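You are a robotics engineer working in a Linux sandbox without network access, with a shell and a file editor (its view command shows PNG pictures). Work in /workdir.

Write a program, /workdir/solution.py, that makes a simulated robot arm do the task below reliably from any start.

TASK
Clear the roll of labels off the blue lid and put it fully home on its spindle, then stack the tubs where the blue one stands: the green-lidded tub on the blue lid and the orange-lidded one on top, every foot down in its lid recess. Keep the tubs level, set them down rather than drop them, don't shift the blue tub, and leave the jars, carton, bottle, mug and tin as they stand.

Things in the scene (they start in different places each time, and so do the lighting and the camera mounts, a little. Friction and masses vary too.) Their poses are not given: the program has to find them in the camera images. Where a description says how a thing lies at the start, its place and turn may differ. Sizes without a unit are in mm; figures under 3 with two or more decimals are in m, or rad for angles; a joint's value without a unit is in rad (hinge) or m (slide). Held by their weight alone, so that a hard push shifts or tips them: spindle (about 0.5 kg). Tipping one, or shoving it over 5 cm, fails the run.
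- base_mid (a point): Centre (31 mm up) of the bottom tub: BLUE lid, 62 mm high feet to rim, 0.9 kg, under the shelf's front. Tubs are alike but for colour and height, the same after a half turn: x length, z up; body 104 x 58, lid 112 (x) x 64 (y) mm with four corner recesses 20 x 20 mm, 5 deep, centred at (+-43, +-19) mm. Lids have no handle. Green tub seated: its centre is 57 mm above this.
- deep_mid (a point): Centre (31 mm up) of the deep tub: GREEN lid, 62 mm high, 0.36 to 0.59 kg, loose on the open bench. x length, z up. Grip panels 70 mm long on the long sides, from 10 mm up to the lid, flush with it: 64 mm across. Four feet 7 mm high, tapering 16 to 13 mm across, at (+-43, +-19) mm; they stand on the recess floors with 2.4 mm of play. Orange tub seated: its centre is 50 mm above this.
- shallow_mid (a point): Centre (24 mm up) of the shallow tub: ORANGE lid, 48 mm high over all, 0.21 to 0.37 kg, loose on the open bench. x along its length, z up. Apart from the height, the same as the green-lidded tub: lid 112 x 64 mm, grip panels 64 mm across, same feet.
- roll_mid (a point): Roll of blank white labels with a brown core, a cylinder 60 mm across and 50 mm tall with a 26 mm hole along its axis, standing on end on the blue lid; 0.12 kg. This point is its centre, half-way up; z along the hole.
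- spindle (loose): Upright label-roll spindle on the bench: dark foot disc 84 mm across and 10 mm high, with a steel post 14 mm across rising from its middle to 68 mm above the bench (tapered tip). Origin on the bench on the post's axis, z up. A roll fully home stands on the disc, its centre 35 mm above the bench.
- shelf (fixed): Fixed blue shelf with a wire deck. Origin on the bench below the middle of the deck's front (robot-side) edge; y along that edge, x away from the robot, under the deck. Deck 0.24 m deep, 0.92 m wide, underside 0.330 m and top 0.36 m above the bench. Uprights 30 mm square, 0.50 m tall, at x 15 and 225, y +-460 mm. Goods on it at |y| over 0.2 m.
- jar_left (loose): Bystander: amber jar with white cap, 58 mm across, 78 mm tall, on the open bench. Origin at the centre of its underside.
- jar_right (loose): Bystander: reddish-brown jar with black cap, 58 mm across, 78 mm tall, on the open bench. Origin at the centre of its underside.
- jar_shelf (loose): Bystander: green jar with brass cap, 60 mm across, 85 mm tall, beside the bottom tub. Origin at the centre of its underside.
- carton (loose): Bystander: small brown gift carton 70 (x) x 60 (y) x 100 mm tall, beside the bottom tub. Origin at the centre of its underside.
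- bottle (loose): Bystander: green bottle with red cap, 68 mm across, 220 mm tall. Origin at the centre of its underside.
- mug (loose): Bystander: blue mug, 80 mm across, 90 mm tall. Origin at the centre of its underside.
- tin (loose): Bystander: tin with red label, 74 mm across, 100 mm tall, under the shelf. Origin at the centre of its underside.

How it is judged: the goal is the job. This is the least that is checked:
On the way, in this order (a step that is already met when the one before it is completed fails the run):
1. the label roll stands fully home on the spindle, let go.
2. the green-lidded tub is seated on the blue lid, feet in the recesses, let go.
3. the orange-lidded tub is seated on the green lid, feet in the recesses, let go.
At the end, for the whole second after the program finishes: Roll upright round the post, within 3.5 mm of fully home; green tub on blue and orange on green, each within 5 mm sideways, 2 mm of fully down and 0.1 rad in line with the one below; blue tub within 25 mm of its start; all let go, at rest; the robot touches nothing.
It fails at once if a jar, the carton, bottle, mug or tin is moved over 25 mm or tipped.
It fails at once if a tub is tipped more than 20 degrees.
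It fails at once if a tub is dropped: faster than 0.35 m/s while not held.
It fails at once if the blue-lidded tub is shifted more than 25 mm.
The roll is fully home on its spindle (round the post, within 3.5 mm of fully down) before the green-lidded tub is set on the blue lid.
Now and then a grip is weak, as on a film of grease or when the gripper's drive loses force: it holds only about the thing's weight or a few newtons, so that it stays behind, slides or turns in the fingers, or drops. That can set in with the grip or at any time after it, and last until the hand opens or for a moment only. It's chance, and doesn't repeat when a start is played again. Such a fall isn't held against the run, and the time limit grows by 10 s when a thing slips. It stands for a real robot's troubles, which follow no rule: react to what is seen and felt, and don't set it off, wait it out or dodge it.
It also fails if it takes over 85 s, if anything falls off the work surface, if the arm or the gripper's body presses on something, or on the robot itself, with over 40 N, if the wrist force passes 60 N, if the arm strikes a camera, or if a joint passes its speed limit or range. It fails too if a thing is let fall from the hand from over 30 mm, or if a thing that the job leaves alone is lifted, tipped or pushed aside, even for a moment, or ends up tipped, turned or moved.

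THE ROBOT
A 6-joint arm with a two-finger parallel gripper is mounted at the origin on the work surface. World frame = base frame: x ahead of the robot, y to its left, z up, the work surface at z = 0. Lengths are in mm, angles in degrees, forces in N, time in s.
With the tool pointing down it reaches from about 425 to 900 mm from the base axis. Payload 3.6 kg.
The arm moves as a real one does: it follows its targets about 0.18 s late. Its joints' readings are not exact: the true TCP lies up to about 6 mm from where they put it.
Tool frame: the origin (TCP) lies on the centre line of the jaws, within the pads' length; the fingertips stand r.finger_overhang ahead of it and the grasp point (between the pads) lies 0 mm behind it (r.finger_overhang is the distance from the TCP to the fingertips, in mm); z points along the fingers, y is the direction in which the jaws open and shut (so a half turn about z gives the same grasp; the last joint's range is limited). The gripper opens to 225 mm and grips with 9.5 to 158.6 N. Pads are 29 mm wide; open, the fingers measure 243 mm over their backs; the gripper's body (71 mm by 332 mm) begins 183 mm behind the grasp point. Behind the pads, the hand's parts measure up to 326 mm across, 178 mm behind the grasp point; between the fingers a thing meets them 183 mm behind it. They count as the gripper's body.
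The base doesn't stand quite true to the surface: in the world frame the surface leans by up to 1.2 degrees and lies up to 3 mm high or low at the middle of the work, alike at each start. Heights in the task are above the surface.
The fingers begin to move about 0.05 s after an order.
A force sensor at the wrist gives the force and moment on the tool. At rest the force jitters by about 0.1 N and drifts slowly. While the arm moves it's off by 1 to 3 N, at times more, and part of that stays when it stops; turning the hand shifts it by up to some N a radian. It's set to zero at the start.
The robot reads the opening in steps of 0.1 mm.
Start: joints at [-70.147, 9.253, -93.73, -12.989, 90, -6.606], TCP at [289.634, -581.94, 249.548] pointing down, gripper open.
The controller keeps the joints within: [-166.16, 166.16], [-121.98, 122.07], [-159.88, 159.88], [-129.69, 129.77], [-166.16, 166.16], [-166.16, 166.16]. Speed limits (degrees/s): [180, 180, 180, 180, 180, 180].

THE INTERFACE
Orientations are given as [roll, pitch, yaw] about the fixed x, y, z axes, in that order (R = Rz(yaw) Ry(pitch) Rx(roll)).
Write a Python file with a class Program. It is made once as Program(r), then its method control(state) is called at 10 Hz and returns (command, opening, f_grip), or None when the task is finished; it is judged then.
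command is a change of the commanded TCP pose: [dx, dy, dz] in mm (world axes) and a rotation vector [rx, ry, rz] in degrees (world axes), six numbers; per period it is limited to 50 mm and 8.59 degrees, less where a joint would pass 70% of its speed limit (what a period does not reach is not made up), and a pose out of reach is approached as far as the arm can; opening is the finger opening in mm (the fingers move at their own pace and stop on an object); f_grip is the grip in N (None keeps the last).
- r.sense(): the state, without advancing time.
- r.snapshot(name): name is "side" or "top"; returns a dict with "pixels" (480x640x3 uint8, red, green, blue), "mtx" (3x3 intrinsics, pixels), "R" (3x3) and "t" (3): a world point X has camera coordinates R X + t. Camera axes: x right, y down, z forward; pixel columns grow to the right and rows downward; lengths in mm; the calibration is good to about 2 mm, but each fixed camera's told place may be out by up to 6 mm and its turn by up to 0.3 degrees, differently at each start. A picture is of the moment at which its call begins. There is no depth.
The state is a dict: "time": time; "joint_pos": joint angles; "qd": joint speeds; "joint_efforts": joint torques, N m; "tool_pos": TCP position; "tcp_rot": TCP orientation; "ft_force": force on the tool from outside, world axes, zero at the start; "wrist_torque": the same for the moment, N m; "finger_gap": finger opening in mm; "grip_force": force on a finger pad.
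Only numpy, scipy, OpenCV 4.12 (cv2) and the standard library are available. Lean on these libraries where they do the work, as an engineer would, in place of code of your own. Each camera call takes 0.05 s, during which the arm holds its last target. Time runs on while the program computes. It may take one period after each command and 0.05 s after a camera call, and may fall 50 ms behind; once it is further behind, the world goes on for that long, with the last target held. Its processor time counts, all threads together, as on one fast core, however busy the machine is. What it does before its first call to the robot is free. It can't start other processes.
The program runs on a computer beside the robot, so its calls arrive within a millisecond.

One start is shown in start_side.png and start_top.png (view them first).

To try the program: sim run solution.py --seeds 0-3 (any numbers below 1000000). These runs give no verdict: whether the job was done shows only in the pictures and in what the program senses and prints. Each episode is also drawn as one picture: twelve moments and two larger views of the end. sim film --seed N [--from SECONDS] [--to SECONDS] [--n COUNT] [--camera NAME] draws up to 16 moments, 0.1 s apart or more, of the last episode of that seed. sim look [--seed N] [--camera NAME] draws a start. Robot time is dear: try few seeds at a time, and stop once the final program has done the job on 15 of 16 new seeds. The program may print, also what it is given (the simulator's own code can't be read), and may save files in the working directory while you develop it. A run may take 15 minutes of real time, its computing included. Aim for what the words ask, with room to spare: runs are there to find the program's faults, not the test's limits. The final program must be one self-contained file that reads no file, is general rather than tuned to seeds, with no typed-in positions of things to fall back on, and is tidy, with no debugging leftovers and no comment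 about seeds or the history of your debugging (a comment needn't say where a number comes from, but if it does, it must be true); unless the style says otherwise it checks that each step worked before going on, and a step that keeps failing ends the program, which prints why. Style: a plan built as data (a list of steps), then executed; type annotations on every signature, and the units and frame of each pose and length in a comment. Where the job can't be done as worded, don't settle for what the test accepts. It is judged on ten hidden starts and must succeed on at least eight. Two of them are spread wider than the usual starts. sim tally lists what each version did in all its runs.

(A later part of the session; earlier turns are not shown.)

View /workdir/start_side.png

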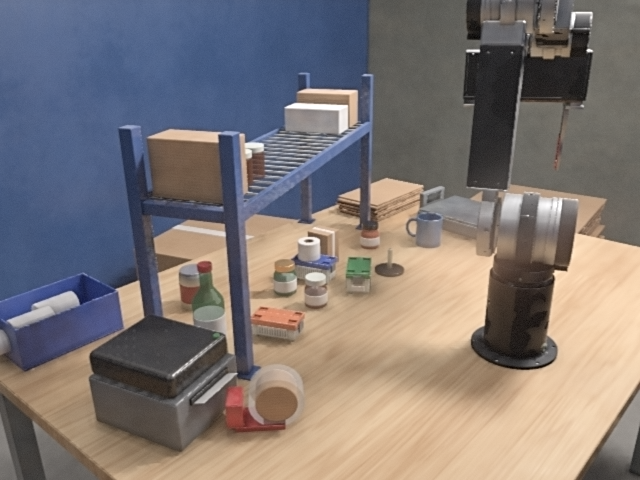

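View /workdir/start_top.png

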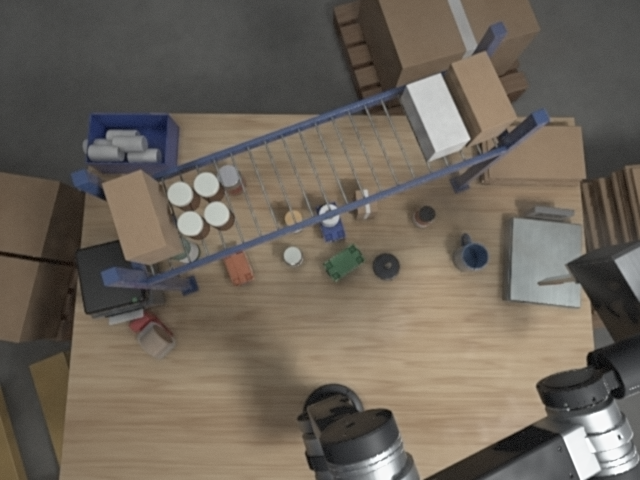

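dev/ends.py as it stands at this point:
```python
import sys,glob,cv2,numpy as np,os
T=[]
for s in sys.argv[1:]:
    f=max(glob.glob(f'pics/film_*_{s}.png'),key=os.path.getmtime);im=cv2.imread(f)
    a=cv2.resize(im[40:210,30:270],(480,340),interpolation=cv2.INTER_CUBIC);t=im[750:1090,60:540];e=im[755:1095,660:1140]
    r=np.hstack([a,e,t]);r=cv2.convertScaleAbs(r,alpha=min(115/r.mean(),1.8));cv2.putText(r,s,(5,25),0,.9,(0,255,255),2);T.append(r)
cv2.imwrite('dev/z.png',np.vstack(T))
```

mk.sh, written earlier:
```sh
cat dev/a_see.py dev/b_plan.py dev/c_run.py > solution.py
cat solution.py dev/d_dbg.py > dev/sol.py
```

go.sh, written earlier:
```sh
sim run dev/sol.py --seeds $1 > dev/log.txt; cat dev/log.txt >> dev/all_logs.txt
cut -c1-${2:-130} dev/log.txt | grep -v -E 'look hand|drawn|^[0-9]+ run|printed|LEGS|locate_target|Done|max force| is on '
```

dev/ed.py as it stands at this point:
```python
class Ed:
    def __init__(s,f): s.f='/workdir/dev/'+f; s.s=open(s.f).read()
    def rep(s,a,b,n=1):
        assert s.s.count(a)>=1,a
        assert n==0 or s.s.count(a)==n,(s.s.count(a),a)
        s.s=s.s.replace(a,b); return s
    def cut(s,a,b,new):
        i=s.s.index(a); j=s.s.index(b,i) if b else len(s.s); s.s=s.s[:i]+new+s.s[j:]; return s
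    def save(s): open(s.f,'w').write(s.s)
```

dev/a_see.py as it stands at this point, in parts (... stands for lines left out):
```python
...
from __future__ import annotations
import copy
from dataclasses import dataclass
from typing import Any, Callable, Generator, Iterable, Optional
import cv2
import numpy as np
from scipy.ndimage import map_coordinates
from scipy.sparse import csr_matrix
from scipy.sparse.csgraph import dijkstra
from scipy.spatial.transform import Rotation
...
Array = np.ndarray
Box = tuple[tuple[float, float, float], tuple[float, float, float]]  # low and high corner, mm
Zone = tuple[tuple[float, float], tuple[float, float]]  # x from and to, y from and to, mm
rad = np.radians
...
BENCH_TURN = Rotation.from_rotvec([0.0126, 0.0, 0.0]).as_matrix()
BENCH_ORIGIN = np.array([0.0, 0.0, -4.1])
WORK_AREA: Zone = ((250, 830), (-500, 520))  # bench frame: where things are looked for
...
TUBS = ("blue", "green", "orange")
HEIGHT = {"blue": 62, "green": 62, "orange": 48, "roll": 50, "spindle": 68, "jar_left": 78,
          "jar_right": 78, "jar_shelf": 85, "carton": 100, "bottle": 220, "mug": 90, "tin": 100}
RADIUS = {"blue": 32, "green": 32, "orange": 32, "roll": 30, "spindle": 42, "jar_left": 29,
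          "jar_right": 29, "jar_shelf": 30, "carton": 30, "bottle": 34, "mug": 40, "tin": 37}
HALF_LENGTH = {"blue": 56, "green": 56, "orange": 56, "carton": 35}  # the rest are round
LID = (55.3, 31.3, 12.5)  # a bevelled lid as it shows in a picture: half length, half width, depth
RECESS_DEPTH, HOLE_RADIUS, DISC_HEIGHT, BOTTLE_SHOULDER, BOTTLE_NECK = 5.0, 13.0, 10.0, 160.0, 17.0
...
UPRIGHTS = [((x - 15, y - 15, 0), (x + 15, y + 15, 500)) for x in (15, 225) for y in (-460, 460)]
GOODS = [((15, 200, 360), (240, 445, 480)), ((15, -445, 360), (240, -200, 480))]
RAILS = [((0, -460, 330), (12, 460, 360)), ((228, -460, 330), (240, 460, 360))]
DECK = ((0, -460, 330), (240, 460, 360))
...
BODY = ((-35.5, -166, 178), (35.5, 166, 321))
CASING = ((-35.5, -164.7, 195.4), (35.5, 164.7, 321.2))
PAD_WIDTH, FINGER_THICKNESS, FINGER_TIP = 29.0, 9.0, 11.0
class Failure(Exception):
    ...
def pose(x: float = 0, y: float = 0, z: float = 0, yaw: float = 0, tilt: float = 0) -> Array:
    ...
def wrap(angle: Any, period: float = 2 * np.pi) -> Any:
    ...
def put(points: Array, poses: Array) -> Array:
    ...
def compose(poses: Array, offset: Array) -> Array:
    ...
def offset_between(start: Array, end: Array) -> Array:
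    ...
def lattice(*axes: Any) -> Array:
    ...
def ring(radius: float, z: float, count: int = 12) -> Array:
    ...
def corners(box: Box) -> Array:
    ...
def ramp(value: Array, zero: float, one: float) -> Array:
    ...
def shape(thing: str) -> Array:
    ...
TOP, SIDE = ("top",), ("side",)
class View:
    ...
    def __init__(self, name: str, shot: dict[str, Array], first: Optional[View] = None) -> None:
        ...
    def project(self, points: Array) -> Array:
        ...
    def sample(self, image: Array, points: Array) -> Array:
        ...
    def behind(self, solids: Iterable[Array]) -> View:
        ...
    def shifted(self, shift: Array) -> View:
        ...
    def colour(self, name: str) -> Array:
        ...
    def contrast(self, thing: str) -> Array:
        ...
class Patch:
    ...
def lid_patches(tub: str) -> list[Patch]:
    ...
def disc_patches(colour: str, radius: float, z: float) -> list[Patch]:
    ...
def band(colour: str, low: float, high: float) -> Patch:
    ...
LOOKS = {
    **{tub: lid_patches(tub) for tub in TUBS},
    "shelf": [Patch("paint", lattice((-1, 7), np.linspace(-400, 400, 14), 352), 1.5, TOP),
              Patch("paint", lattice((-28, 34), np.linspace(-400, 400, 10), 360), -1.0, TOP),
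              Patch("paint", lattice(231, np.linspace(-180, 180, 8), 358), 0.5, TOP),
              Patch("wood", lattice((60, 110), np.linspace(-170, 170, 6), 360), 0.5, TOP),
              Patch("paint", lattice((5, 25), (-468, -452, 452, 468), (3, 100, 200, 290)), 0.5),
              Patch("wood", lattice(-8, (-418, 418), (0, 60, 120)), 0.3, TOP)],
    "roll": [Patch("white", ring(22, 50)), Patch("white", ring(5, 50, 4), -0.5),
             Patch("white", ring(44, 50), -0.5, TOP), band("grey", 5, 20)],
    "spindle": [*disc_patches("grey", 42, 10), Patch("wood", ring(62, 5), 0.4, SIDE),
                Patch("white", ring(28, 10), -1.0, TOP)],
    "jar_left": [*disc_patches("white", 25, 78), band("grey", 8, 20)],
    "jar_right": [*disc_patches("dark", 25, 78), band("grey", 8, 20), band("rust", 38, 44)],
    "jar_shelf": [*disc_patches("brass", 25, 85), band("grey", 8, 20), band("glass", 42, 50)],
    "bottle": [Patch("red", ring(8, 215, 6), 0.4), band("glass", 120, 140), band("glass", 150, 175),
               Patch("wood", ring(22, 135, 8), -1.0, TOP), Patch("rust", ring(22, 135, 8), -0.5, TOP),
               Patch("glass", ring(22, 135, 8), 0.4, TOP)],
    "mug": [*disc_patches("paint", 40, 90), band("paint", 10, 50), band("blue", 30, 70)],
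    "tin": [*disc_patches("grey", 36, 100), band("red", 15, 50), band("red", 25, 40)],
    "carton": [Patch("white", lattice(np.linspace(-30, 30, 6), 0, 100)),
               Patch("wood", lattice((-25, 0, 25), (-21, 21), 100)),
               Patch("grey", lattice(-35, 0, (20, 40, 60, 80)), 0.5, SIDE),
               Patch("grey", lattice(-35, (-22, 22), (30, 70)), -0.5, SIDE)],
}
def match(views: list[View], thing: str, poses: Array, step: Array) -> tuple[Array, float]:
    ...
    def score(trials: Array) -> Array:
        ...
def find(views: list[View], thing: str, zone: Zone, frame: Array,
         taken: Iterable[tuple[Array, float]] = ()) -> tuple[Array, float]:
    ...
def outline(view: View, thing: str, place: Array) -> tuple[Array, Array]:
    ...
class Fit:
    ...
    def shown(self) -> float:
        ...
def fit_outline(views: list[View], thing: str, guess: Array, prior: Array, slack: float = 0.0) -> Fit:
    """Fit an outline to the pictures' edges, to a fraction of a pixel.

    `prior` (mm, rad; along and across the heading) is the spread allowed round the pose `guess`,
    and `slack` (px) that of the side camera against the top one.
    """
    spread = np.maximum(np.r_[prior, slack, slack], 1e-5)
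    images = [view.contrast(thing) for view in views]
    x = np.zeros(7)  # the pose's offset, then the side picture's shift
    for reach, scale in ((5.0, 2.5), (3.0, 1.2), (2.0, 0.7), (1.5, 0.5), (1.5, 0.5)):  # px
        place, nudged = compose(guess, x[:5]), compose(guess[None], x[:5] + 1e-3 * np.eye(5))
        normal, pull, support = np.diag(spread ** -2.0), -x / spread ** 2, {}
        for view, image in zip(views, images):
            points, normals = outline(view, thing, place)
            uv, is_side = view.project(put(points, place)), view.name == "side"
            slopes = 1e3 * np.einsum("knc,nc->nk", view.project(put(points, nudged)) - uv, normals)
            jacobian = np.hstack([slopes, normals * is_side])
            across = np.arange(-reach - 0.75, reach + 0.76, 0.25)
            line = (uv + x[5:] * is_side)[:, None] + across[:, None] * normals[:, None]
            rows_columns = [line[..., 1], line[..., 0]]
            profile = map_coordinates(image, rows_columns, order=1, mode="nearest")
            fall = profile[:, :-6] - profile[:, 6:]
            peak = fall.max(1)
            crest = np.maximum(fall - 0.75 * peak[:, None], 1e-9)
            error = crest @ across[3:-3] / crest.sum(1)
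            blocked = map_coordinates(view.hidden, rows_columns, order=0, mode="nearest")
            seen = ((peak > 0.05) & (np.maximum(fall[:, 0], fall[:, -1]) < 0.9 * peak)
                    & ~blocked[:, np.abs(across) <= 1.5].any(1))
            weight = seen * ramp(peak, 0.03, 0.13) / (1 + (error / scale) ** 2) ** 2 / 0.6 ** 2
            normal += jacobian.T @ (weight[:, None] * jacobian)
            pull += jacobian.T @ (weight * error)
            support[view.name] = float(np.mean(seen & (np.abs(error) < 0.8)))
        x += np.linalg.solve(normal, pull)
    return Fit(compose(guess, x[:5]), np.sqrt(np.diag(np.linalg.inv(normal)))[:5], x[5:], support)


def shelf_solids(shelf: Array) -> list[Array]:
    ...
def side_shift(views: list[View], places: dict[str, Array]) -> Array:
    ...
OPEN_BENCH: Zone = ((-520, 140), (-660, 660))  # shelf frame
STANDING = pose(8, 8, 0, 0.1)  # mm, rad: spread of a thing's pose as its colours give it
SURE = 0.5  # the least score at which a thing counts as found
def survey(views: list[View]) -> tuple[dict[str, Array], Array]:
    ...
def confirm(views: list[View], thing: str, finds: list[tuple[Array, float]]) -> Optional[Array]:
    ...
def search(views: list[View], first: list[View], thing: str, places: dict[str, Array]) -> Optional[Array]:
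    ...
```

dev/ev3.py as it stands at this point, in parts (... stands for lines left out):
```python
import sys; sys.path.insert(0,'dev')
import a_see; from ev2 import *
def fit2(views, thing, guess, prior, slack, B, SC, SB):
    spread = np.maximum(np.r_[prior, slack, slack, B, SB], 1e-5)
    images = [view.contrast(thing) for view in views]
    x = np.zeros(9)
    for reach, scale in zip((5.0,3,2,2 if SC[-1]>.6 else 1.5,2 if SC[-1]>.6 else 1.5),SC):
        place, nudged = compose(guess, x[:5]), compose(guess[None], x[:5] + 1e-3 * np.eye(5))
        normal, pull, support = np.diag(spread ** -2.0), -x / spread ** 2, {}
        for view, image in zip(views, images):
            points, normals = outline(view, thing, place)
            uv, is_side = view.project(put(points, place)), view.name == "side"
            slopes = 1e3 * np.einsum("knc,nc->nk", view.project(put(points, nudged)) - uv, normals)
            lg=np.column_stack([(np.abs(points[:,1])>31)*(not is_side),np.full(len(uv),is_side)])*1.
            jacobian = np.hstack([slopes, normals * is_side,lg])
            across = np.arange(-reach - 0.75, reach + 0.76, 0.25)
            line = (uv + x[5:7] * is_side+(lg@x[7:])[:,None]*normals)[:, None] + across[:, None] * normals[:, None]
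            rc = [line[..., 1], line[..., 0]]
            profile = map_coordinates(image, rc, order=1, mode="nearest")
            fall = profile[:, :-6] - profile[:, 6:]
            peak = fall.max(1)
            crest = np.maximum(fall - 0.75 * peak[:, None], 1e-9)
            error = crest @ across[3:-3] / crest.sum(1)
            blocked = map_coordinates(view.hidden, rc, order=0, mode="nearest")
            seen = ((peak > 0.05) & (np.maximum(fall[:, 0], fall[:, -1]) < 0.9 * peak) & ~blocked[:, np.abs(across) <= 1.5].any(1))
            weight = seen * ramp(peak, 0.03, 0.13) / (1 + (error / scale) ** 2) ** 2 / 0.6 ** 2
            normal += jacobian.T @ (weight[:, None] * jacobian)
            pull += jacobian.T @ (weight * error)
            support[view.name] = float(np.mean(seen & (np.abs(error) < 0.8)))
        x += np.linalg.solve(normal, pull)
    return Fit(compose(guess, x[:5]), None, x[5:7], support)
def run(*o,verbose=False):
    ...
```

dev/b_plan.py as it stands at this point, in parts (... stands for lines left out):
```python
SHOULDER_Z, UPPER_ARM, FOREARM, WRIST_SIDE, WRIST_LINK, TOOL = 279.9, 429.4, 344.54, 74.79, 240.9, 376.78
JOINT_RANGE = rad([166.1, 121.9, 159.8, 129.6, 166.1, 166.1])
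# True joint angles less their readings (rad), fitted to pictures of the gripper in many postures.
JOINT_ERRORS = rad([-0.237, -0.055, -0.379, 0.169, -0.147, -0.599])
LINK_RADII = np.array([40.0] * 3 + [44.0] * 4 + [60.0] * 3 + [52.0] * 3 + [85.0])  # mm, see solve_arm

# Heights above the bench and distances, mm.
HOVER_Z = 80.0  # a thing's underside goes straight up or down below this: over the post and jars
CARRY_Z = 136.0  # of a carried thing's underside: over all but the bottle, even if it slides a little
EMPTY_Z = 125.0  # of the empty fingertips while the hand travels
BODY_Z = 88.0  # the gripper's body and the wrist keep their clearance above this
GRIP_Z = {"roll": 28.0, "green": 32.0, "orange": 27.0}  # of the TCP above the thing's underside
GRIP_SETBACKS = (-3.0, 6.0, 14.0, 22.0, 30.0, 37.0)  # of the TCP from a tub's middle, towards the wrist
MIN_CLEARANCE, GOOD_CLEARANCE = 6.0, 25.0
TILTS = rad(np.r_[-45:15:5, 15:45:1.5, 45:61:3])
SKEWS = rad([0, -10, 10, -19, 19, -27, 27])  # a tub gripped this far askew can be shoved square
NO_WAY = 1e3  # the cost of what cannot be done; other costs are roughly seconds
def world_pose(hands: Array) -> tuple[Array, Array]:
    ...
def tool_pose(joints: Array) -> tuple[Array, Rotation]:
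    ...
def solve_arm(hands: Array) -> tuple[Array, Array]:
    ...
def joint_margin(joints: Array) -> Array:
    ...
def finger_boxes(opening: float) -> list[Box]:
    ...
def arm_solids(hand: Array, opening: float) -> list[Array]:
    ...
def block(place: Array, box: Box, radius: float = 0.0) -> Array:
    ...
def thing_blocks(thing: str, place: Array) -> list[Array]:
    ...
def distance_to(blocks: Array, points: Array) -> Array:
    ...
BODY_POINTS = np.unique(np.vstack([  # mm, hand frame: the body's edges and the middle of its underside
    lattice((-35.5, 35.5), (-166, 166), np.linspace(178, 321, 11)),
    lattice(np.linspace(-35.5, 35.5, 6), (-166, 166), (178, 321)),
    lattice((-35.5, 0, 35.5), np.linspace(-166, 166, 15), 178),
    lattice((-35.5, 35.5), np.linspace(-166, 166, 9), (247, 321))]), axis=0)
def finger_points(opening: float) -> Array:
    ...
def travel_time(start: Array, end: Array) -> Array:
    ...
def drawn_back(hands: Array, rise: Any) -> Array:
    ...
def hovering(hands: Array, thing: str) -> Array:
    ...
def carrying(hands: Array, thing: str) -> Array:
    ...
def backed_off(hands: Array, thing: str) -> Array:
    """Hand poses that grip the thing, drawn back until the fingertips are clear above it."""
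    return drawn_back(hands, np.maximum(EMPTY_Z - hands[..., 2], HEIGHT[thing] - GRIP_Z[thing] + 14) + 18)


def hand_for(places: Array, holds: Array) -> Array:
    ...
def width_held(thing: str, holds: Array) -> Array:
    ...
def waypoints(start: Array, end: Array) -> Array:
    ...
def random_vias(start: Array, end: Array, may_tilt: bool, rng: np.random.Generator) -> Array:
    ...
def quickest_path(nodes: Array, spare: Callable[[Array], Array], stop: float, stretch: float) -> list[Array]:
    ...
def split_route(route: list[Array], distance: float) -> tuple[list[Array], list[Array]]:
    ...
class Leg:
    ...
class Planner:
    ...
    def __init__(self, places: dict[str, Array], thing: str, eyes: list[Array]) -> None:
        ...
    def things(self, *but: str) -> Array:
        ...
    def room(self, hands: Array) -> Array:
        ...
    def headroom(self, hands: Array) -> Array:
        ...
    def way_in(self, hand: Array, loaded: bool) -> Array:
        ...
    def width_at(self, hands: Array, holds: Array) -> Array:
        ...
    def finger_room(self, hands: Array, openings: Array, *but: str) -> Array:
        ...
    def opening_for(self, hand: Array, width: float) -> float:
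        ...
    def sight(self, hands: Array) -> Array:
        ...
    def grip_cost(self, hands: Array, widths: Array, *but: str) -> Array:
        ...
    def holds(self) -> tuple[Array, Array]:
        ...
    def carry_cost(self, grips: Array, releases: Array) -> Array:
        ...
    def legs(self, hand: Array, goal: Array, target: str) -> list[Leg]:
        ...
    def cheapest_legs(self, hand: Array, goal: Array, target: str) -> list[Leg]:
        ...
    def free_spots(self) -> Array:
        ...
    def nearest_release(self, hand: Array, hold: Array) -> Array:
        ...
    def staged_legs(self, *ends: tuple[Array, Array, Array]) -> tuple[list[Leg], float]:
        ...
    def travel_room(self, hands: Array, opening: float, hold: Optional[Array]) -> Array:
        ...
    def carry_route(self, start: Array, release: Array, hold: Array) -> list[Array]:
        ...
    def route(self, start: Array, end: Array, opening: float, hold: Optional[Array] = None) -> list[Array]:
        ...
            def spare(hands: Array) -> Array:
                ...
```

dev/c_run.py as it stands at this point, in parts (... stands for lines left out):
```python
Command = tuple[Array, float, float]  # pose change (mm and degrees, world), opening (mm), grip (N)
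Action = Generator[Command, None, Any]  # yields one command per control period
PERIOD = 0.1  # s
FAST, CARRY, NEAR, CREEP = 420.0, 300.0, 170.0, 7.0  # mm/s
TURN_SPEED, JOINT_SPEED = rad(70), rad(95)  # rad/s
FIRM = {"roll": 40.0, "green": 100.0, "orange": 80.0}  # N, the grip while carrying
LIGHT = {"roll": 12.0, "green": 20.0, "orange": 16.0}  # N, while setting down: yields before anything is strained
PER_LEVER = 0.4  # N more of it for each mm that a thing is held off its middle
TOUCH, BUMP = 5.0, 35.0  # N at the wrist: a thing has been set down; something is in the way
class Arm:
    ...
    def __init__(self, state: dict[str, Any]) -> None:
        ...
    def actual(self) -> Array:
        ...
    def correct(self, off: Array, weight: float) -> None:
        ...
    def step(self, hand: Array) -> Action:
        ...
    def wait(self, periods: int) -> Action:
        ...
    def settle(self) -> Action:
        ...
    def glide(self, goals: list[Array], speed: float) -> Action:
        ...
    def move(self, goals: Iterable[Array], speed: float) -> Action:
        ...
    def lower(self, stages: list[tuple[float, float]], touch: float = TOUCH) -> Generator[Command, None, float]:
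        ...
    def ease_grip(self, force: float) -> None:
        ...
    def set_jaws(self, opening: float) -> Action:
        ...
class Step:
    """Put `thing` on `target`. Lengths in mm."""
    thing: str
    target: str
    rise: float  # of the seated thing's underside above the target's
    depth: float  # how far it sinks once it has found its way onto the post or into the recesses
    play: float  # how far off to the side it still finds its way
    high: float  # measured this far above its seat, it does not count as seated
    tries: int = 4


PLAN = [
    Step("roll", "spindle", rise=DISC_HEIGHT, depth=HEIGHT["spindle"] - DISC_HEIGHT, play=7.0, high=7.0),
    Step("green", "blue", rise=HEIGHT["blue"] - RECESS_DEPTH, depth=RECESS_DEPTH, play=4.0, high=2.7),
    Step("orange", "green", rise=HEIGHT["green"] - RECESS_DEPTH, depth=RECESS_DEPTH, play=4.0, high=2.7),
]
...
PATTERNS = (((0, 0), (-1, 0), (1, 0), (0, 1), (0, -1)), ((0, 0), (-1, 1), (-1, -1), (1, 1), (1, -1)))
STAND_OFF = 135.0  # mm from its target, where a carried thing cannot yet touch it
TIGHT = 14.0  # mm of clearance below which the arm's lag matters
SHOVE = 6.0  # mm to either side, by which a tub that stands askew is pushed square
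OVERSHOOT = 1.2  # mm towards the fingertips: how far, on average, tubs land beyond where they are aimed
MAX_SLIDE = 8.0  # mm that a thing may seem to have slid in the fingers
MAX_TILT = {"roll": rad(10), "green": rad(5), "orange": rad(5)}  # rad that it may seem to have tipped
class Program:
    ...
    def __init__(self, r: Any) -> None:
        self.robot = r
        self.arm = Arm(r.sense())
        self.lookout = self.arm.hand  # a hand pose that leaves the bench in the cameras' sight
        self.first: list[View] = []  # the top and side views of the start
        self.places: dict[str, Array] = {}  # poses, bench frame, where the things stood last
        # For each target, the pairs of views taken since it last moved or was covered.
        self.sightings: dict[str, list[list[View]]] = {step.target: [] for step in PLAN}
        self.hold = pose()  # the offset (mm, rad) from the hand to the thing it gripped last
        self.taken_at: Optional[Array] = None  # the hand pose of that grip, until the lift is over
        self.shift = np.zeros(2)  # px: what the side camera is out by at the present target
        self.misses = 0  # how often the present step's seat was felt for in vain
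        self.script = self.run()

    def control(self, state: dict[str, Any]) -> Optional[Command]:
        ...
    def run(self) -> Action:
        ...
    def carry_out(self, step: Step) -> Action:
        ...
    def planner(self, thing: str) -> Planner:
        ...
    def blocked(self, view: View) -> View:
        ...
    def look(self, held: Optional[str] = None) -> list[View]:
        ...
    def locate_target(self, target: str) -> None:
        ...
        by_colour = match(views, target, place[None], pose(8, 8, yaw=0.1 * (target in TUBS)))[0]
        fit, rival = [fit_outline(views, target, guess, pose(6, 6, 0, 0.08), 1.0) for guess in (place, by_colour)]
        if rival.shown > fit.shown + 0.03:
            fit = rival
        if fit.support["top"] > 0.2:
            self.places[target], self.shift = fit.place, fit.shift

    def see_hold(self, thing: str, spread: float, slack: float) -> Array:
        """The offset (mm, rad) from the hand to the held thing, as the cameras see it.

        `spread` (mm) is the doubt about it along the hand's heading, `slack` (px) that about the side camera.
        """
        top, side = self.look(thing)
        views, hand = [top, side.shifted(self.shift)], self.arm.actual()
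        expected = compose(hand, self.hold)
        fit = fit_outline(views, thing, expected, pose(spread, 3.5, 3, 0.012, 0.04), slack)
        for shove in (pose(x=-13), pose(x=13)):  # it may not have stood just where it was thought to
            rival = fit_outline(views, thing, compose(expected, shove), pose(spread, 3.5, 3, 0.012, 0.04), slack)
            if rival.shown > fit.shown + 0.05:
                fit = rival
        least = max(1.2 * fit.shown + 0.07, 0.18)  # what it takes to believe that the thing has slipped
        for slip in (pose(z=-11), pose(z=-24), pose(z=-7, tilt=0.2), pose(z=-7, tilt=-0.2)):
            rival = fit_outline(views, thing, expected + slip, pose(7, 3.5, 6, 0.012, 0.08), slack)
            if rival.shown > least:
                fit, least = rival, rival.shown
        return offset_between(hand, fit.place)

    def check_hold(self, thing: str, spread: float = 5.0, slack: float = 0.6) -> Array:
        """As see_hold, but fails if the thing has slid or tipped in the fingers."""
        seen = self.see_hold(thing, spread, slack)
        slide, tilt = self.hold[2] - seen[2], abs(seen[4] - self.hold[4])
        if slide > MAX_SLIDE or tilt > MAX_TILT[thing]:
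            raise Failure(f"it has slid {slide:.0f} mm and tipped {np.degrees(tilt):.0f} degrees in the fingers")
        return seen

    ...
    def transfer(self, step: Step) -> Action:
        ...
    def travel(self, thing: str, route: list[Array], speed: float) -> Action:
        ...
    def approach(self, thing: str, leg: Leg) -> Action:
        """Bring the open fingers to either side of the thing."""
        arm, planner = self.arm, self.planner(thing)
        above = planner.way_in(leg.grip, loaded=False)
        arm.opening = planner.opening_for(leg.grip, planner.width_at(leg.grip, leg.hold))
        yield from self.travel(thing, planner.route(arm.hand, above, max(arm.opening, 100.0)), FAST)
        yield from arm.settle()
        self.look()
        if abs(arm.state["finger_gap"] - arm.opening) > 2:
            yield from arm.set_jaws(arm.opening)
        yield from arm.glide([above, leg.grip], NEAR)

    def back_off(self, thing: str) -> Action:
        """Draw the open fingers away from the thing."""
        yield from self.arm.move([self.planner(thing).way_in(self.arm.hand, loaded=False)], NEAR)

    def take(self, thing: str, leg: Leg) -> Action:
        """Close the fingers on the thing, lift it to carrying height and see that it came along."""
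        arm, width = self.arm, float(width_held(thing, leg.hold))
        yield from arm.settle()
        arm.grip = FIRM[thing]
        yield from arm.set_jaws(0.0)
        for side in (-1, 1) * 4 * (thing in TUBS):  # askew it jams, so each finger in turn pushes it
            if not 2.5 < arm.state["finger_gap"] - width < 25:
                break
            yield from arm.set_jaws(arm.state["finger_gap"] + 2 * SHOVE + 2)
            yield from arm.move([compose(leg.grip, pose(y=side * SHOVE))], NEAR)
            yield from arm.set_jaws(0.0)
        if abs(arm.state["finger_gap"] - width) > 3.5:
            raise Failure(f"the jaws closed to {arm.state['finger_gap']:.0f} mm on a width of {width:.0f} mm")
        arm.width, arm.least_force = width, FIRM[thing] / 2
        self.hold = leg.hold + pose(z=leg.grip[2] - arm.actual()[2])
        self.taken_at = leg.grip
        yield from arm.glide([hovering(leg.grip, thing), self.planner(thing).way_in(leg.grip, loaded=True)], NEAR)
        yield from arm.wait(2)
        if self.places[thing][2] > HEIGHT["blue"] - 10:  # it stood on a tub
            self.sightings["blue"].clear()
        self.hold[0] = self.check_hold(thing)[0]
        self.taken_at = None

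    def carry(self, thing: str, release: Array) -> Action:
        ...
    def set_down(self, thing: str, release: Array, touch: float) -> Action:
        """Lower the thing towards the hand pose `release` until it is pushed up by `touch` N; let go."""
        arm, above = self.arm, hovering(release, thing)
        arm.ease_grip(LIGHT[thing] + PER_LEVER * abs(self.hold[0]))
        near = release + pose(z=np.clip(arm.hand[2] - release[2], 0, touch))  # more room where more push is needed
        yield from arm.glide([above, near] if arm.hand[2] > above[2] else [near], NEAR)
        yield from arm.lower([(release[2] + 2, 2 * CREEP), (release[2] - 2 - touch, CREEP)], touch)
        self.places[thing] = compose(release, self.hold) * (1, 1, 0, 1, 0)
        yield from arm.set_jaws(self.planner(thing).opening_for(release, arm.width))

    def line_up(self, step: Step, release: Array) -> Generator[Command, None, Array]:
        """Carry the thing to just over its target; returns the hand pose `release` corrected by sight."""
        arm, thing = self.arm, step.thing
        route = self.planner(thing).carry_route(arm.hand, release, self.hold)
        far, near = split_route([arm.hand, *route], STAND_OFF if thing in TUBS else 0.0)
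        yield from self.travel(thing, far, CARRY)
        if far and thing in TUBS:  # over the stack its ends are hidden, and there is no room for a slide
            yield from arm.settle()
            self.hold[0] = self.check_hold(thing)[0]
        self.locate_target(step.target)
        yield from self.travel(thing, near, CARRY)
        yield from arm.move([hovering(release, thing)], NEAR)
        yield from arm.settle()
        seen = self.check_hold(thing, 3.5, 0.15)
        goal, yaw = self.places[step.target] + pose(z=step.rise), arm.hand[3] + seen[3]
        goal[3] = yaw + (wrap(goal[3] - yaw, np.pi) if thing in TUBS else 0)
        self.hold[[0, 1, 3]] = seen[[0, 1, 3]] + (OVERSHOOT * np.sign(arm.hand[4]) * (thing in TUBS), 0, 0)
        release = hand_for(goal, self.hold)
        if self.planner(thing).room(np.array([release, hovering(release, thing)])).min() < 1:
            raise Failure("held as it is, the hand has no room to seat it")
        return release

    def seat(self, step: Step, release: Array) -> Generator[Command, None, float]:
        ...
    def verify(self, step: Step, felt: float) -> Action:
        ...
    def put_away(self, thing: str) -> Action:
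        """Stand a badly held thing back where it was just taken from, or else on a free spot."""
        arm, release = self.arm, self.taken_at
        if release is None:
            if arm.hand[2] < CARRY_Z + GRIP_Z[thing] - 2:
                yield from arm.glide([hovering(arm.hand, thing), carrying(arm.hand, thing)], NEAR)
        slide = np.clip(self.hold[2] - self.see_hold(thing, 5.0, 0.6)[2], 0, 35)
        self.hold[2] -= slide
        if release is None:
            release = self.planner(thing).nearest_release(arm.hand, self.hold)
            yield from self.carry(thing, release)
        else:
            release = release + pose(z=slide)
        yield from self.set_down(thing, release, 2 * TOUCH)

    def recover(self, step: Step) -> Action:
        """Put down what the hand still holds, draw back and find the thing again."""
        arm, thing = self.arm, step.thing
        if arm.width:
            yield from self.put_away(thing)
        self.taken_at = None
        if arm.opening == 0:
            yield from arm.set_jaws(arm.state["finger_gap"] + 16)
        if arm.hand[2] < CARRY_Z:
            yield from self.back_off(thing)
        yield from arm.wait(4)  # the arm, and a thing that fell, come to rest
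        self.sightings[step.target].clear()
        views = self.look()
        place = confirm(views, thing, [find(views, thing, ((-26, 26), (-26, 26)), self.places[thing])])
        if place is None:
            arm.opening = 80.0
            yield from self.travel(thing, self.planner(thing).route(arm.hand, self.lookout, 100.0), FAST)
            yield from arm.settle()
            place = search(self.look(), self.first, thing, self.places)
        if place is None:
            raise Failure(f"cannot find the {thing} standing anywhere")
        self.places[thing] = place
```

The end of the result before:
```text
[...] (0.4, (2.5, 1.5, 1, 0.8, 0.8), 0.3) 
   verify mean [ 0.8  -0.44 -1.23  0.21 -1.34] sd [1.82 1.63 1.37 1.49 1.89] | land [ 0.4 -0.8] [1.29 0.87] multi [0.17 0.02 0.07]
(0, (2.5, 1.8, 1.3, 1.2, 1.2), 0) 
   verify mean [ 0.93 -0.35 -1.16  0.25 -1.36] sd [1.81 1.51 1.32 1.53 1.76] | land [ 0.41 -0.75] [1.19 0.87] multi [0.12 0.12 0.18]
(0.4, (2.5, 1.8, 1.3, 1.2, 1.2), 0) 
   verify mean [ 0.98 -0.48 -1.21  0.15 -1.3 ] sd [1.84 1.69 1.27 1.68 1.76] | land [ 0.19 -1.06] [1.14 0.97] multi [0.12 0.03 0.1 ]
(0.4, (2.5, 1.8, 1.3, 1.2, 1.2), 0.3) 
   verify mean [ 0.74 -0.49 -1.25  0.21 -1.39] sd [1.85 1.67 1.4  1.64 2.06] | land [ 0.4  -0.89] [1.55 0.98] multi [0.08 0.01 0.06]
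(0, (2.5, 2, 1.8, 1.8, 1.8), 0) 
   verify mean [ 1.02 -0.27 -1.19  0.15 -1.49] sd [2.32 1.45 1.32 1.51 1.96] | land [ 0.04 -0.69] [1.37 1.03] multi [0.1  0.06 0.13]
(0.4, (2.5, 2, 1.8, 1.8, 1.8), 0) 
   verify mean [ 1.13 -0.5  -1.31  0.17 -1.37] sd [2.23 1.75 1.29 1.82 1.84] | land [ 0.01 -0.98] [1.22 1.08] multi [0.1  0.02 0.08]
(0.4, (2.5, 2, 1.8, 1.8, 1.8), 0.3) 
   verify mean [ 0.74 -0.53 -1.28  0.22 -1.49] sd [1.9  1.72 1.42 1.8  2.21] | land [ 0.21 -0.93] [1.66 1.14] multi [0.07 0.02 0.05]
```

```bash
cd /workdir; export OMP_NUM_THREADS=1 OPENBLAS_NUM_THREADS=1; python3 -c "
import sys; sys.path.insert(0,'dev')
from ev3 import *
run(0,(2.5,1.2,.7,.5,.5),0,verbose=True);run(.4,(2.5,1.2,.7,.5,.5),0,verbose=True)" | awk '{a[NR]=$0}END{n=NR/2;for(i=1;i<=n;i++)printf "%-85s | %s\n",a[i],a[i+n]}'
```

```text
5421_9 green [ 2.62 -1.17 -3.23  1.12 -0.17] [ 2.62 -1.17] [0.52 0.05 0.29]           | 5421_9 green [ 2.84 -2.13 -3.12 -0.05 -0.12] [ 2.96 -1.78] [0.61 0.13 0.34]
5458_50 green [ 1.44 -1.15 -2.53 -0.17  0.08] [ 1.44 -1.15] [0.13 0.04 0.31]          | 5458_50 green [ 1.36 -0.01 -2.1  -0.62  0.14] [ 1.41 -0.84] [0.01 0.05 0.22]
5458_50 orange [ 0.46 -0.61  0.44  0.76  0.55] [ 0.46 -0.61] [0.09 0.02 0.03]         | 5458_50 orange [ 0.61 -1.42  0.07  1.48  0.5 ] [ 0.49 -1.02] [0.1  0.07 0.14]
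5504_34 green [ 0.69 -0.46 -3.13 -1.73 -0.4 ] [ 0.69 -0.46] [0.01 0.14 0.33]          | 5504_34 green [ 0.54  1.03 -2.48 -1.6  -0.4 ] [ 0.41 -0.62] [0.29 0.81 1.17]
5504_34 orange [ 0.78 -1.95 -1.15  0.25  0.64] [ 0.78 -1.95] [0.14 0.04 0.08]         | 5504_34 orange [ 1.03 -1.52 -0.99  1.1   0.99] [ 0.86 -0.21] [0.14 0.06 0.1 ]
5538_40 green [-1.12  4.32  0.22  0.94 -0.15] [-1.12  4.32] [0.23 0.12 0.68]          | 5538_40 green [-1.69  3.47 -0.55 -0.87 -0.26] [-1.73  5.23] [0.13 0.06 0.24]
5538_40 orange [-1.08  0.55 -0.18  0.56  0.26] [-1.08  0.55] [0.17 0.06 0.09]         | 5538_40 orange [-0.94  0.26 -0.4  -0.02  0.13] [-1.02  0.33] [0.16 0.13 0.21]
5540_105 green [ 2.15  2.17  1.    0.29 -0.77] [2.15 2.17] [0.14 0.11 1.61]           | 5540_105 green [ 0.1   3.7   2.03  0.59 -0.82] [0.63 1.  ] [0.17 0.01 0.8 ]
6294_10 green [-0.8  -0.07 -2.23 -0.58 -0.45] [-0.8  -0.07] [0.62 0.02 0.08]          | 6294_10 green [-0.34 -0.02 -2.21 -0.57 -0.46] [-1.2   0.38] [0.59 0.04 0.19]
6294_10 orange [ 1.48 -0.13  0.41  0.23  0.42] [ 1.48 -0.13] [0.1  0.03 0.03]         | 6294_10 orange [ 1.69 -0.77  0.11  0.17  0.44] [ 1.63 -0.42] [0.09 0.01 0.  ]
6400_15 green [ 0.44  0.24 -2.32 -1.73 -0.1 ] [0.44 0.24] [0.75 0.16 0.34]            | 6400_15 green [ 0.58  0.07 -2.5  -1.58 -0.12] [ 0.82 -0.37] [0.67 0.01 0.02]
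6400_15 orange [-0.63 -0.95  0.42  0.37  0.13] [-0.63 -0.95] [0.01 0.03 0.31]         | 6400_15 orange [-0.39 -1.18  0.31  0.08  0.08] [-0.4  -1.15] [0.02 0.   0.33]
6400_19 green [ 1.31 -0.3  -3.11 -1.6   0.07] [ 1.31 -0.3 ] [0.03 0.11 0.17]          | 6400_19 green [ 0.94  0.06 -3.03 -1.53 -0.  ] [0.92 0.22] [0.03 0.01 0.06]
6400_19 orange [-0.03 -1.26 -0.33 -0.83  0.33] [-0.03 -1.26] [0.05 0.   0.07]         | 6400_19 orange [-0.08 -1.58 -0.44 -1.38  0.25] [-0.01 -1.19] [0.05 0.01 0.11]
6410_29 green [ 0.66  0.34 -1.73 -0.24 -0.24] [0.66 0.34] [0.08 0.   0.07]            | 6410_29 green [ 0.87 -0.8  -2.28 -0.34 -0.35] [ 0.78 -0.54] [0.08 0.   0.06]
6421_19 green [ 0.26 -0.31  2.76  0.21  0.02] [ 0.26 -0.31] [1.99 0.04 0.15]          | 6421_19 green [ 0.15 -0.23  2.8   0.42  0.02] [ 0.27 -0.34] [2.32 0.04 0.2 ]
6421_19 orange [ 0.3  -1.58 -0.76 -0.01 -0.08] [ 0.3  -1.58] [0.07 0.02 0.1 ]         | 6421_19 orange [ 0.31 -1.6  -0.78  0.02 -0.08] [ 0.31 -1.57] [0.07 0.02 0.09]
6421_25 green [ 0.02 -0.58 -2.49 -0.8  -0.25] [ 0.02 -0.58] [0.01 0.01 0.03]          | 6421_25 green [-0.04 -0.31 -2.36 -0.39 -0.18] [ 0.1  -0.53] [0.15 0.01 0.05]
6421_25 orange [ 0.7  -1.57 -0.04 -0.58 -0.03] [ 0.7  -1.57] [0.26 0.01 0.04]         | 6421_25 orange [ 0.52 -0.99  0.22 -0.74  0.03] [ 0.57 -1.29] [0.28 0.01 0.03]
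6438_34 green [ 2.3  -0.65 -0.58 -0.36 -0.44] [ 2.3  -0.65] [0.6  0.03 0.  ]          | 6438_34 green [ 2.09 -0.7  -0.78 -0.17 -0.46] [ 2.71 -0.74] [1.11 0.02 0.05]
6438_34 orange [ 1.77 -1.51 -0.7   0.31  0.13] [ 1.77 -1.51] [0.64 0.   0.02]         | 6438_34 orange [ 1.82 -1.59 -0.75  0.24  0.12] [ 1.62 -1.25] [0.64 0.   0.02]
6471_22 green [-0.51  0.8  -2.38 -0.75 -0.1 ] [-0.51  0.8 ] [1.92 0.02 0.11]          | 6471_22 green [ 0.43  0.56 -2.56  0.34  0.09] [-0.44  0.24] [1.9  0.03 0.04]
6471_22 orange [-1.15 -0.48 -0.29 -0.17  0.42] [-1.15 -0.48] [0.07 0.   0.03]         | 6471_22 orange [-1.13 -0.63 -0.34 -0.29  0.4 ] [-1.18 -0.41] [0.07 0.   0.03]
6500_14 green [-4.59  0.37 -0.88  0.66  0.12] [-4.59  0.37] [0.16 2.98 2.86]          | 6500_14 green [-2.89 -2.65 -2.2   1.89  0.05] [-2.39 -1.07] [0.15 0.02 0.23]
6500_14 orange [-1.22  0.18 -0.84  1.71  0.21] [-1.22  0.18] [0.28 0.01 0.23]         | 6500_14 orange [-0.79  0.25 -0.79  2.39  0.43] [-0.13 -1.59] [0.14 0.03 0.24]
6552_19 green [ 1.33 -0.01 -1.01  0.83  0.24] [ 1.33 -0.01] [0.16 0.01 0.04]          | 6552_19 green [ 3.08 -2.32 -2.08  1.4   0.25] [ 2.83 -1.93] [0.15 0.01 0.05]
6552_19 orange [ 2.47 -2.07 -0.5   2.52  1.19] [ 2.47 -2.07] [0.06 0.01 0.18]         | 6552_19 orange [ 2.18 -1.18 -0.15  2.08  1.06] [ 2.23 -2.12] [0.05 0.   0.18]
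(0, (2.5, 1.2, 0.7, 0.5, 0.5), 0)                                                     | (0.4, (2.5, 1.2, 0.7, 0.5, 0.5), 0) 
   verify mean [ 0.37 -0.29 -0.93  0.04 -1.3 ] sd [1.49 1.29 1.4  0.97 1.49] | land [ 0.46 -0.46] [1.1  0.88] multi [0.34 0.15 0.31] |    verify mean [ 0.48 -0.45 -1.01  0.08 -1.3 ] sd [1.32 1.45 1.44 1.08 1.6 ] | land [ 0.49 -0.62] [1.01 0.82] multi [0.38 0.06 0.19]
```

```bash
cd /workdir; export OMP_NUM_THREADS=1 OPENBLAS_NUM_THREADS=1; python3 - <<'E'
import sys; sys.path.insert(0,'/workdir/dev')
from ed import Ed
e=Ed('a_see.py')
e.rep('''    and `slack` (px) that of the side camera against the top one.
''','''    and `slack` (px) that of the side camera against the top one. From above, blur can make a lid
    look wider than it is; that is fitted too, or the outline would settle on one long edge.
''')
e.rep("np.r_[prior, slack, slack], 1e-5)","np.r_[prior, slack, slack, 0.4 * (thing in TUBS)], 1e-5)")
e.rep("x = np.zeros(7)  # the pose's offset, then the side picture's shift","x = np.zeros(8)  # the pose's offset (mm, rad), the side picture's shift and the lid's widening (px)")
e.rep("            jacobian = np.hstack([slopes, normals * is_side])\n","            widens = (np.abs(points[:, 1:2]) > LID[1] - 0.1) * (not is_side)\n            jacobian = np.hstack([slopes, normals * is_side, widens])\n")
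e.rep("line = (uv + x[5:] * is_side)[:, None] + across[:, None] * normals[:, None]","line = (uv + x[5:7] * is_side + x[7] * widens * normals)[:, None] + across[:, None] * normals[:, None]")
e.rep("x[5:], support","x[5:7], support")
e.save()
e=Ed('b_plan.py')
e.rep("""    return drawn_back(hands, np.maximum(EMPTY_Z - hands[..., 2], HEIGHT[thing] - GRIP_Z[thing] + 14) + 18)
""","""    over_it = hands[..., 2] - GRIP_Z[thing] + HEIGHT[thing] + 32
    return drawn_back(hands, np.clip(over_it, EMPTY_Z, OVER_STACK_Z) - hands[..., 2])
""")
e.rep("EMPTY_Z = 125.0  # of the empty fingertips while the hand travels","EMPTY_Z, OVER_STACK_Z = 143.0, 199.0  # of the empty hand's TCP: over the bystanders, over the full stack")
e.save()
e=Ed('c_run.py')
e.rep("tries: int = 4","tries: int = 6")
e.rep("if not 2.5 < arm.state","if not 0.8 < arm.state").rep("(-1, 1) * 4 *","(-1, 1) * 5 *")
e.rep("""        for shove in (pose(x=-13), pose(x=13)):  # it may not have stood just where it was thought to
            rival = fit_outline(views, thing, compose(expected, shove), pose(spread, 3.5, 3, 0.012, 0.04), slack)
            if rival.shown > fit.shown + 0.05:
                fit = rival
""","""        for shove in (pose(x=-13), pose(x=13)) * (thing in TUBS and not close):  # it may have stood elsewhere
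            rival = fit_outline(views, thing, compose(expected, shove), prior, slack)
            if rival.shown > fit.shown + 0.06:
                fit = rival
""")
e.rep("fit = fit_outline(views, thing, expected, pose(spread, 3.5, 3, 0.012, 0.04), slack)","prior, slack = pose(3.5 if close else 5, 3.5, 3, 0.012, 0.04), 0.15 if close else 0.6\n        fit = fit_outline(views, thing, expected, prior, slack)")
e.rep("def see_hold(self, thing: str, spread: float, slack: float)","def see_hold(self, thing: str, close: bool = False)")
e.rep("`spread` (mm) is the doubt about it along the hand's heading, `slack` (px) that about the side camera.","`close` is for the last look, over the target, where the side camera's error is known.")
e.rep("thing: str, spread: float = 5.0, slack: float = 0.6) -> Array","thing: str, close: bool = False) -> Array").rep("self.see_hold(thing, spread, slack)","self.see_hold(thing, close)")
e.rep("self.check_hold(thing, 3.5, 0.15)","self.check_hold(thing, close=True)").rep("self.see_hold(thing, 5.0, 0.6)","self.see_hold(thing)")
e.rep("""        self.places[thing] = compose(release, self.hold) * (1, 1, 0, 1, 0)
""","""        place = compose(release, self.hold)
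        self.places[thing] = place * (1, 1, place[2] > 5, 1, 0)
""")
e.rep("""        yield from arm.glide([above, leg.grip], NEAR)
""","""        self.is_clear = False
        yield from arm.glide([above, leg.grip], NEAR)
""")
e.rep("""loaded=False)], NEAR)
""","""loaded=False)], NEAR)
        self.is_clear = True
""")
e.rep("""        self.shift = np.zeros(2)  # px: what""","""        self.is_clear = True  # whether the fingers have been drawn back since they went for a thing
        self.shift = np.zeros(2)  # px: what""")
e.rep("        if arm.hand[2] < CARRY_Z:\n","        if not self.is_clear and arm.hand[2] < CARRY_Z + GRIP_Z[thing] - 2:\n")
e.save()
E
sh dev/mk.sh; sed -n '/def put_away/,$p' dev/c_run.py; sh dev/go.sh 18,20,21,22 | grep -v see_hold; python3 dev/ends.py 18 20 21 22
```

View /workdir/dev/z.png

```text
    def put_away(self, thing: str) -> Action:
        """Stand a badly held thing back where it was just taken from, or else on a free spot."""
        arm, release = self.arm, self.taken_at
        if release is None:
            if arm.hand[2] < CARRY_Z + GRIP_Z[thing] - 2:
                yield from arm.glide([hovering(arm.hand, thing), carrying(arm.hand, thing)], NEAR)
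        slide = np.clip(self.hold[2] - self.see_hold(thing)[2], 0, 35)
        self.hold[2] -= slide
        if release is None:
            release = self.planner(thing).nearest_release(arm.hand, self.hold)
            yield from self.carry(thing, release)
        else:
            release = release + pose(z=slide)
        yield from self.set_down(thing, release, 2 * TOUCH)

    def recover(self, step: Step) -> Action:
        """Put down what the hand still holds, draw back and find the thing again."""
        arm, thing = self.arm, step.thing
        if arm.width:
            yield from self.put_away(thing)
        self.taken_at = None
        if arm.opening == 0:
            yield from arm.set_jaws(arm.state["finger_gap"] + 16)
        if not self.is_clear and arm.hand[2] < CARRY_Z + GRIP_Z[thing] - 2:
            yield from self.back_off(thing)
        yield from arm.wait(4)  # the arm, and a thing that fell, come to rest
        self.sightings[step.target].clear()
        views = self.look()
        place = confirm(views, thing, [find(views, thing, ((-26, 26), (-26, 26)), self.places[thing])])
        if place is None:
            arm.opening = 80.0
            yield from self.travel(thing, self.planner(thing).route(arm.hand, self.lookout, 100.0), FAST)
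            yield from arm.settle()
            place = search(self.look(), self.first, thing, self.places)
        if place is None:
            raise Failure(f"cannot find the {thing} standing anywhere")
        self.places[thing] = place
seed 18: ran (60.13 s, 1.62 s of it while the program computed)
  peaks (forces smoothed over 0.04 s; joint_speed as a share of its limit): {'wrist_N': 25.05, 'joint_speed': 0.5}
    11.8   lower: above floor 7.6 dF [-2.5 -2.   8.7] z [ 0.1 -0.2 -0.1  0.2  5.3  8.7]
    13.8   verify roll [ 1.5 -0.5  1.6  0.4  0. ] [0.95, 0.85] sig [0.5 0.3 0.5 2.8 0.6] sh [0.1 0. ] 
    22.9   lower: above floor 7.5 dF [-3.5  2.8 14.4] z [ 1.2  1.6  1.3  1.2  8.6 14.4]
    32.7   lower: above floor 7.5 dF [-3.4  0.5 10.1] z [ 0.2  0.4 -0.1 -0.   6.  10.1]
    34.2   verify green [ 1.  -1.  -1.6 -0.8 -0.5] [0.55, 0.63] sig [1.2 0.4 0.6 0.9 0.6] sh [-0.  0.] 
    43.6   lower: above floor 7.5 dF [-2.5  2.7 13.1] z [ 0.5  0.6  0.7  0.7  6.  13.1]
    52.6   lower: above floor 13.9 dF [-3.   0.5  9.9] z [-0.4 -0.3  0.1  1.4  6.6  9.9]
    53.9   lower: above floor 18.7 dF [-5.1  0.1 10.3] z [ 0.9 -0.1 -2.3 -2.8  9.2 10.3]
    57.3   lower: above floor 13.7 dF [-1.7  0.4  5. ] z [-10.4  -7.1  -2.9   0.8   4.8   5. ]
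    58.8   verify orange [-0.8  1.7 -0.8 -1.9  0.2] [0.43, 0.82] sig [1.4 0.4 0.6 0.9 0.6] sh [-0. -0.] 
    /workdir/data/run_6410_29.pkl
seed 20: ran (54.27 s, 1.37 s of it while the program computed)
  peaks (forces smoothed over 0.04 s; joint_speed as a share of its limit): {'wrist_N': 11.26, 'joint_speed': 0.5}
    12.2   lower: above floor 7.3 dF [-2.5 -0.7  7.7] z [-0.  -0.1 -0.2  2.   5.6  7.7]
    14.0   verify roll [0.4 0.2 1.  0.3 0. ] [0.96, 0.8] sig [0.5 0.3 0.6 2.8 0.7] sh [-0. -0.] 
    23.1   lower: above floor 7.7 dF [-2.7  2.1 14.8] z [ 1.4  1.3  1.3  1.  10.5 14.8]
    31.8   lower: above floor 12.9 dF [-3.   0.9 11.8] z [-0.1  0.1  0.3  3.4  9.4 11.8]
    34.5   lower: above floor 8.0 dF [-5.7 -0.9 13.1] z [ 0.3 -0.1  0.1  4.5 10.7 13.1]
    35.9   verify green [-3.3 -0.8 -1.1  0.1 -0. ] [0.57, 0.72] sig [1.5 0.4 0.7 0.9 0.6] sh [0. 0.] 
    48.1   lower: above floor 12.5 dF [-3.1 -1.  11.1] z [ 0.2  0.6  0.7  5.  10.  11.1]
    49.5   lower: above floor 17.4 dF [-1.8 -1.3 10.1] z [-0.2  0.1 -0.1 -0.   5.1 10.1]
    51.5   lower: above floor 12.5 dF [-2.4  0.6  8.5] z [-1.4 -1.2 -1.1  1.4  6.6  8.5]
    52.9   verify orange [-0.7 -1.3 -0.7 -0.8 -0.3] [0.6, 0.77] sig [0.9 0.4 0.6 0.8 0.5] sh [0. 0.] 
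    /workdir/data/run_6388_15.pkl
seed 21: ran (56.31 s, 1.71 s of it while the program computed)
  peaks (forces smoothed over 0.04 s; joint_speed as a share of its limit): {'wrist_N': 13.86, 'joint_speed': 0.49}
    12.4   lower: above floor 6.9 dF [-3.  -1.6 11. ] z [-0.1  0.2 -0.   0.1  5.8 11. ]
    14.3   verify roll [-0.3  0.8  0.8 -0.  -0.6] [0.94, 0.6] sig [0.6 0.3 0.6 2.8 0.8] sh [0.1 0. ] 
         xrival [10.4  0.6 -2.7  0.  -0.3] 0.11
    22.2   lower: above floor 12.1 dF [-4.2  0.2 19. ] z [ 1.   1.1  1.   1.3  9.9 19. ]
    32.0   lower: above floor 7.7 dF [-4.6 -2.6 11.9] z [ 0.2  0.4  0.6  4.6  9.6 11.9]
    33.4   verify green [ 2.2  1.5  0.2 -0.5 -0.3] [0.58, 0.88] sig [1.3 0.4 0.7 0.8 0.7] sh [0. 0.] 
    43.7   lower: above floor 7.6 dF [-3.2  0.4 15.3] z [ 1.1  1.3  1.   1.1 10.6 15.3]
         xrival [ 8.6  4.8 -1.1  0.3  1.7] 0.18
    53.5   lower: above floor 7.7 dF [-2.4 -0.   9.2] z [-0.  -0.2 -0.1  2.1  6.4  9.2]
    55.0   verify orange [ 0.7 -2.1 -0.7 -0.4  0.1] [0.22, 0.72] sig [1.  0.8 0.8 0.8 0.7] sh [-0. -0.] 
    /workdir/data/run_6562_4.pkl
seed 22: ran (54.39 s, 1.59 s of it while the program computed)
  peaks (forces smoothed over 0.04 s; joint_speed as a share of its limit): {'wrist_N': 12.77, 'joint_speed': 0.51}
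    12.4   lower: above floor 6.6 dF [-3.1  2.9 12.8] z [ 0.2  0.  -0.   0.   9.4 12.8]
    14.2   verify roll [ 0.8 -1.3  0.5 -0.3  0.4] [0.85, 0.79] sig [0.6 0.5 0.7 2.8 0.7] sh [-0. -0.] 
    27.4   lower: above floor 6.5 dF [-4.2  0.2 12.2] z [ 0.1 -0.1 -0.   3.8 10.1 12.2]
    28.9   verify green [ 0.5 -0.5 -1.  -0.1 -0.8] [0.5, 0.58] sig [2.1 0.4 0.6 0.9 0.6] sh [-0.  0.] 
    37.6   lower: above floor 7.7 dF [-4.4  1.7 17. ] z [ 2.1  2.1  1.7  1.8 12.8 17. ]
    51.6   lower: above floor 7.8 dF [-3.3  0.1  9.8] z [ 0.2 -0.1 -0.1  2.3  7.1  9.8]
    53.0   verify orange [ 0.4 -1.2  0.7  2.   0.4] [0.6, 0.68] sig [1.  0.4 0.6 1.  0.6] sh [-0. -0.] 
    /workdir/data/run_6372_25.pkl
```

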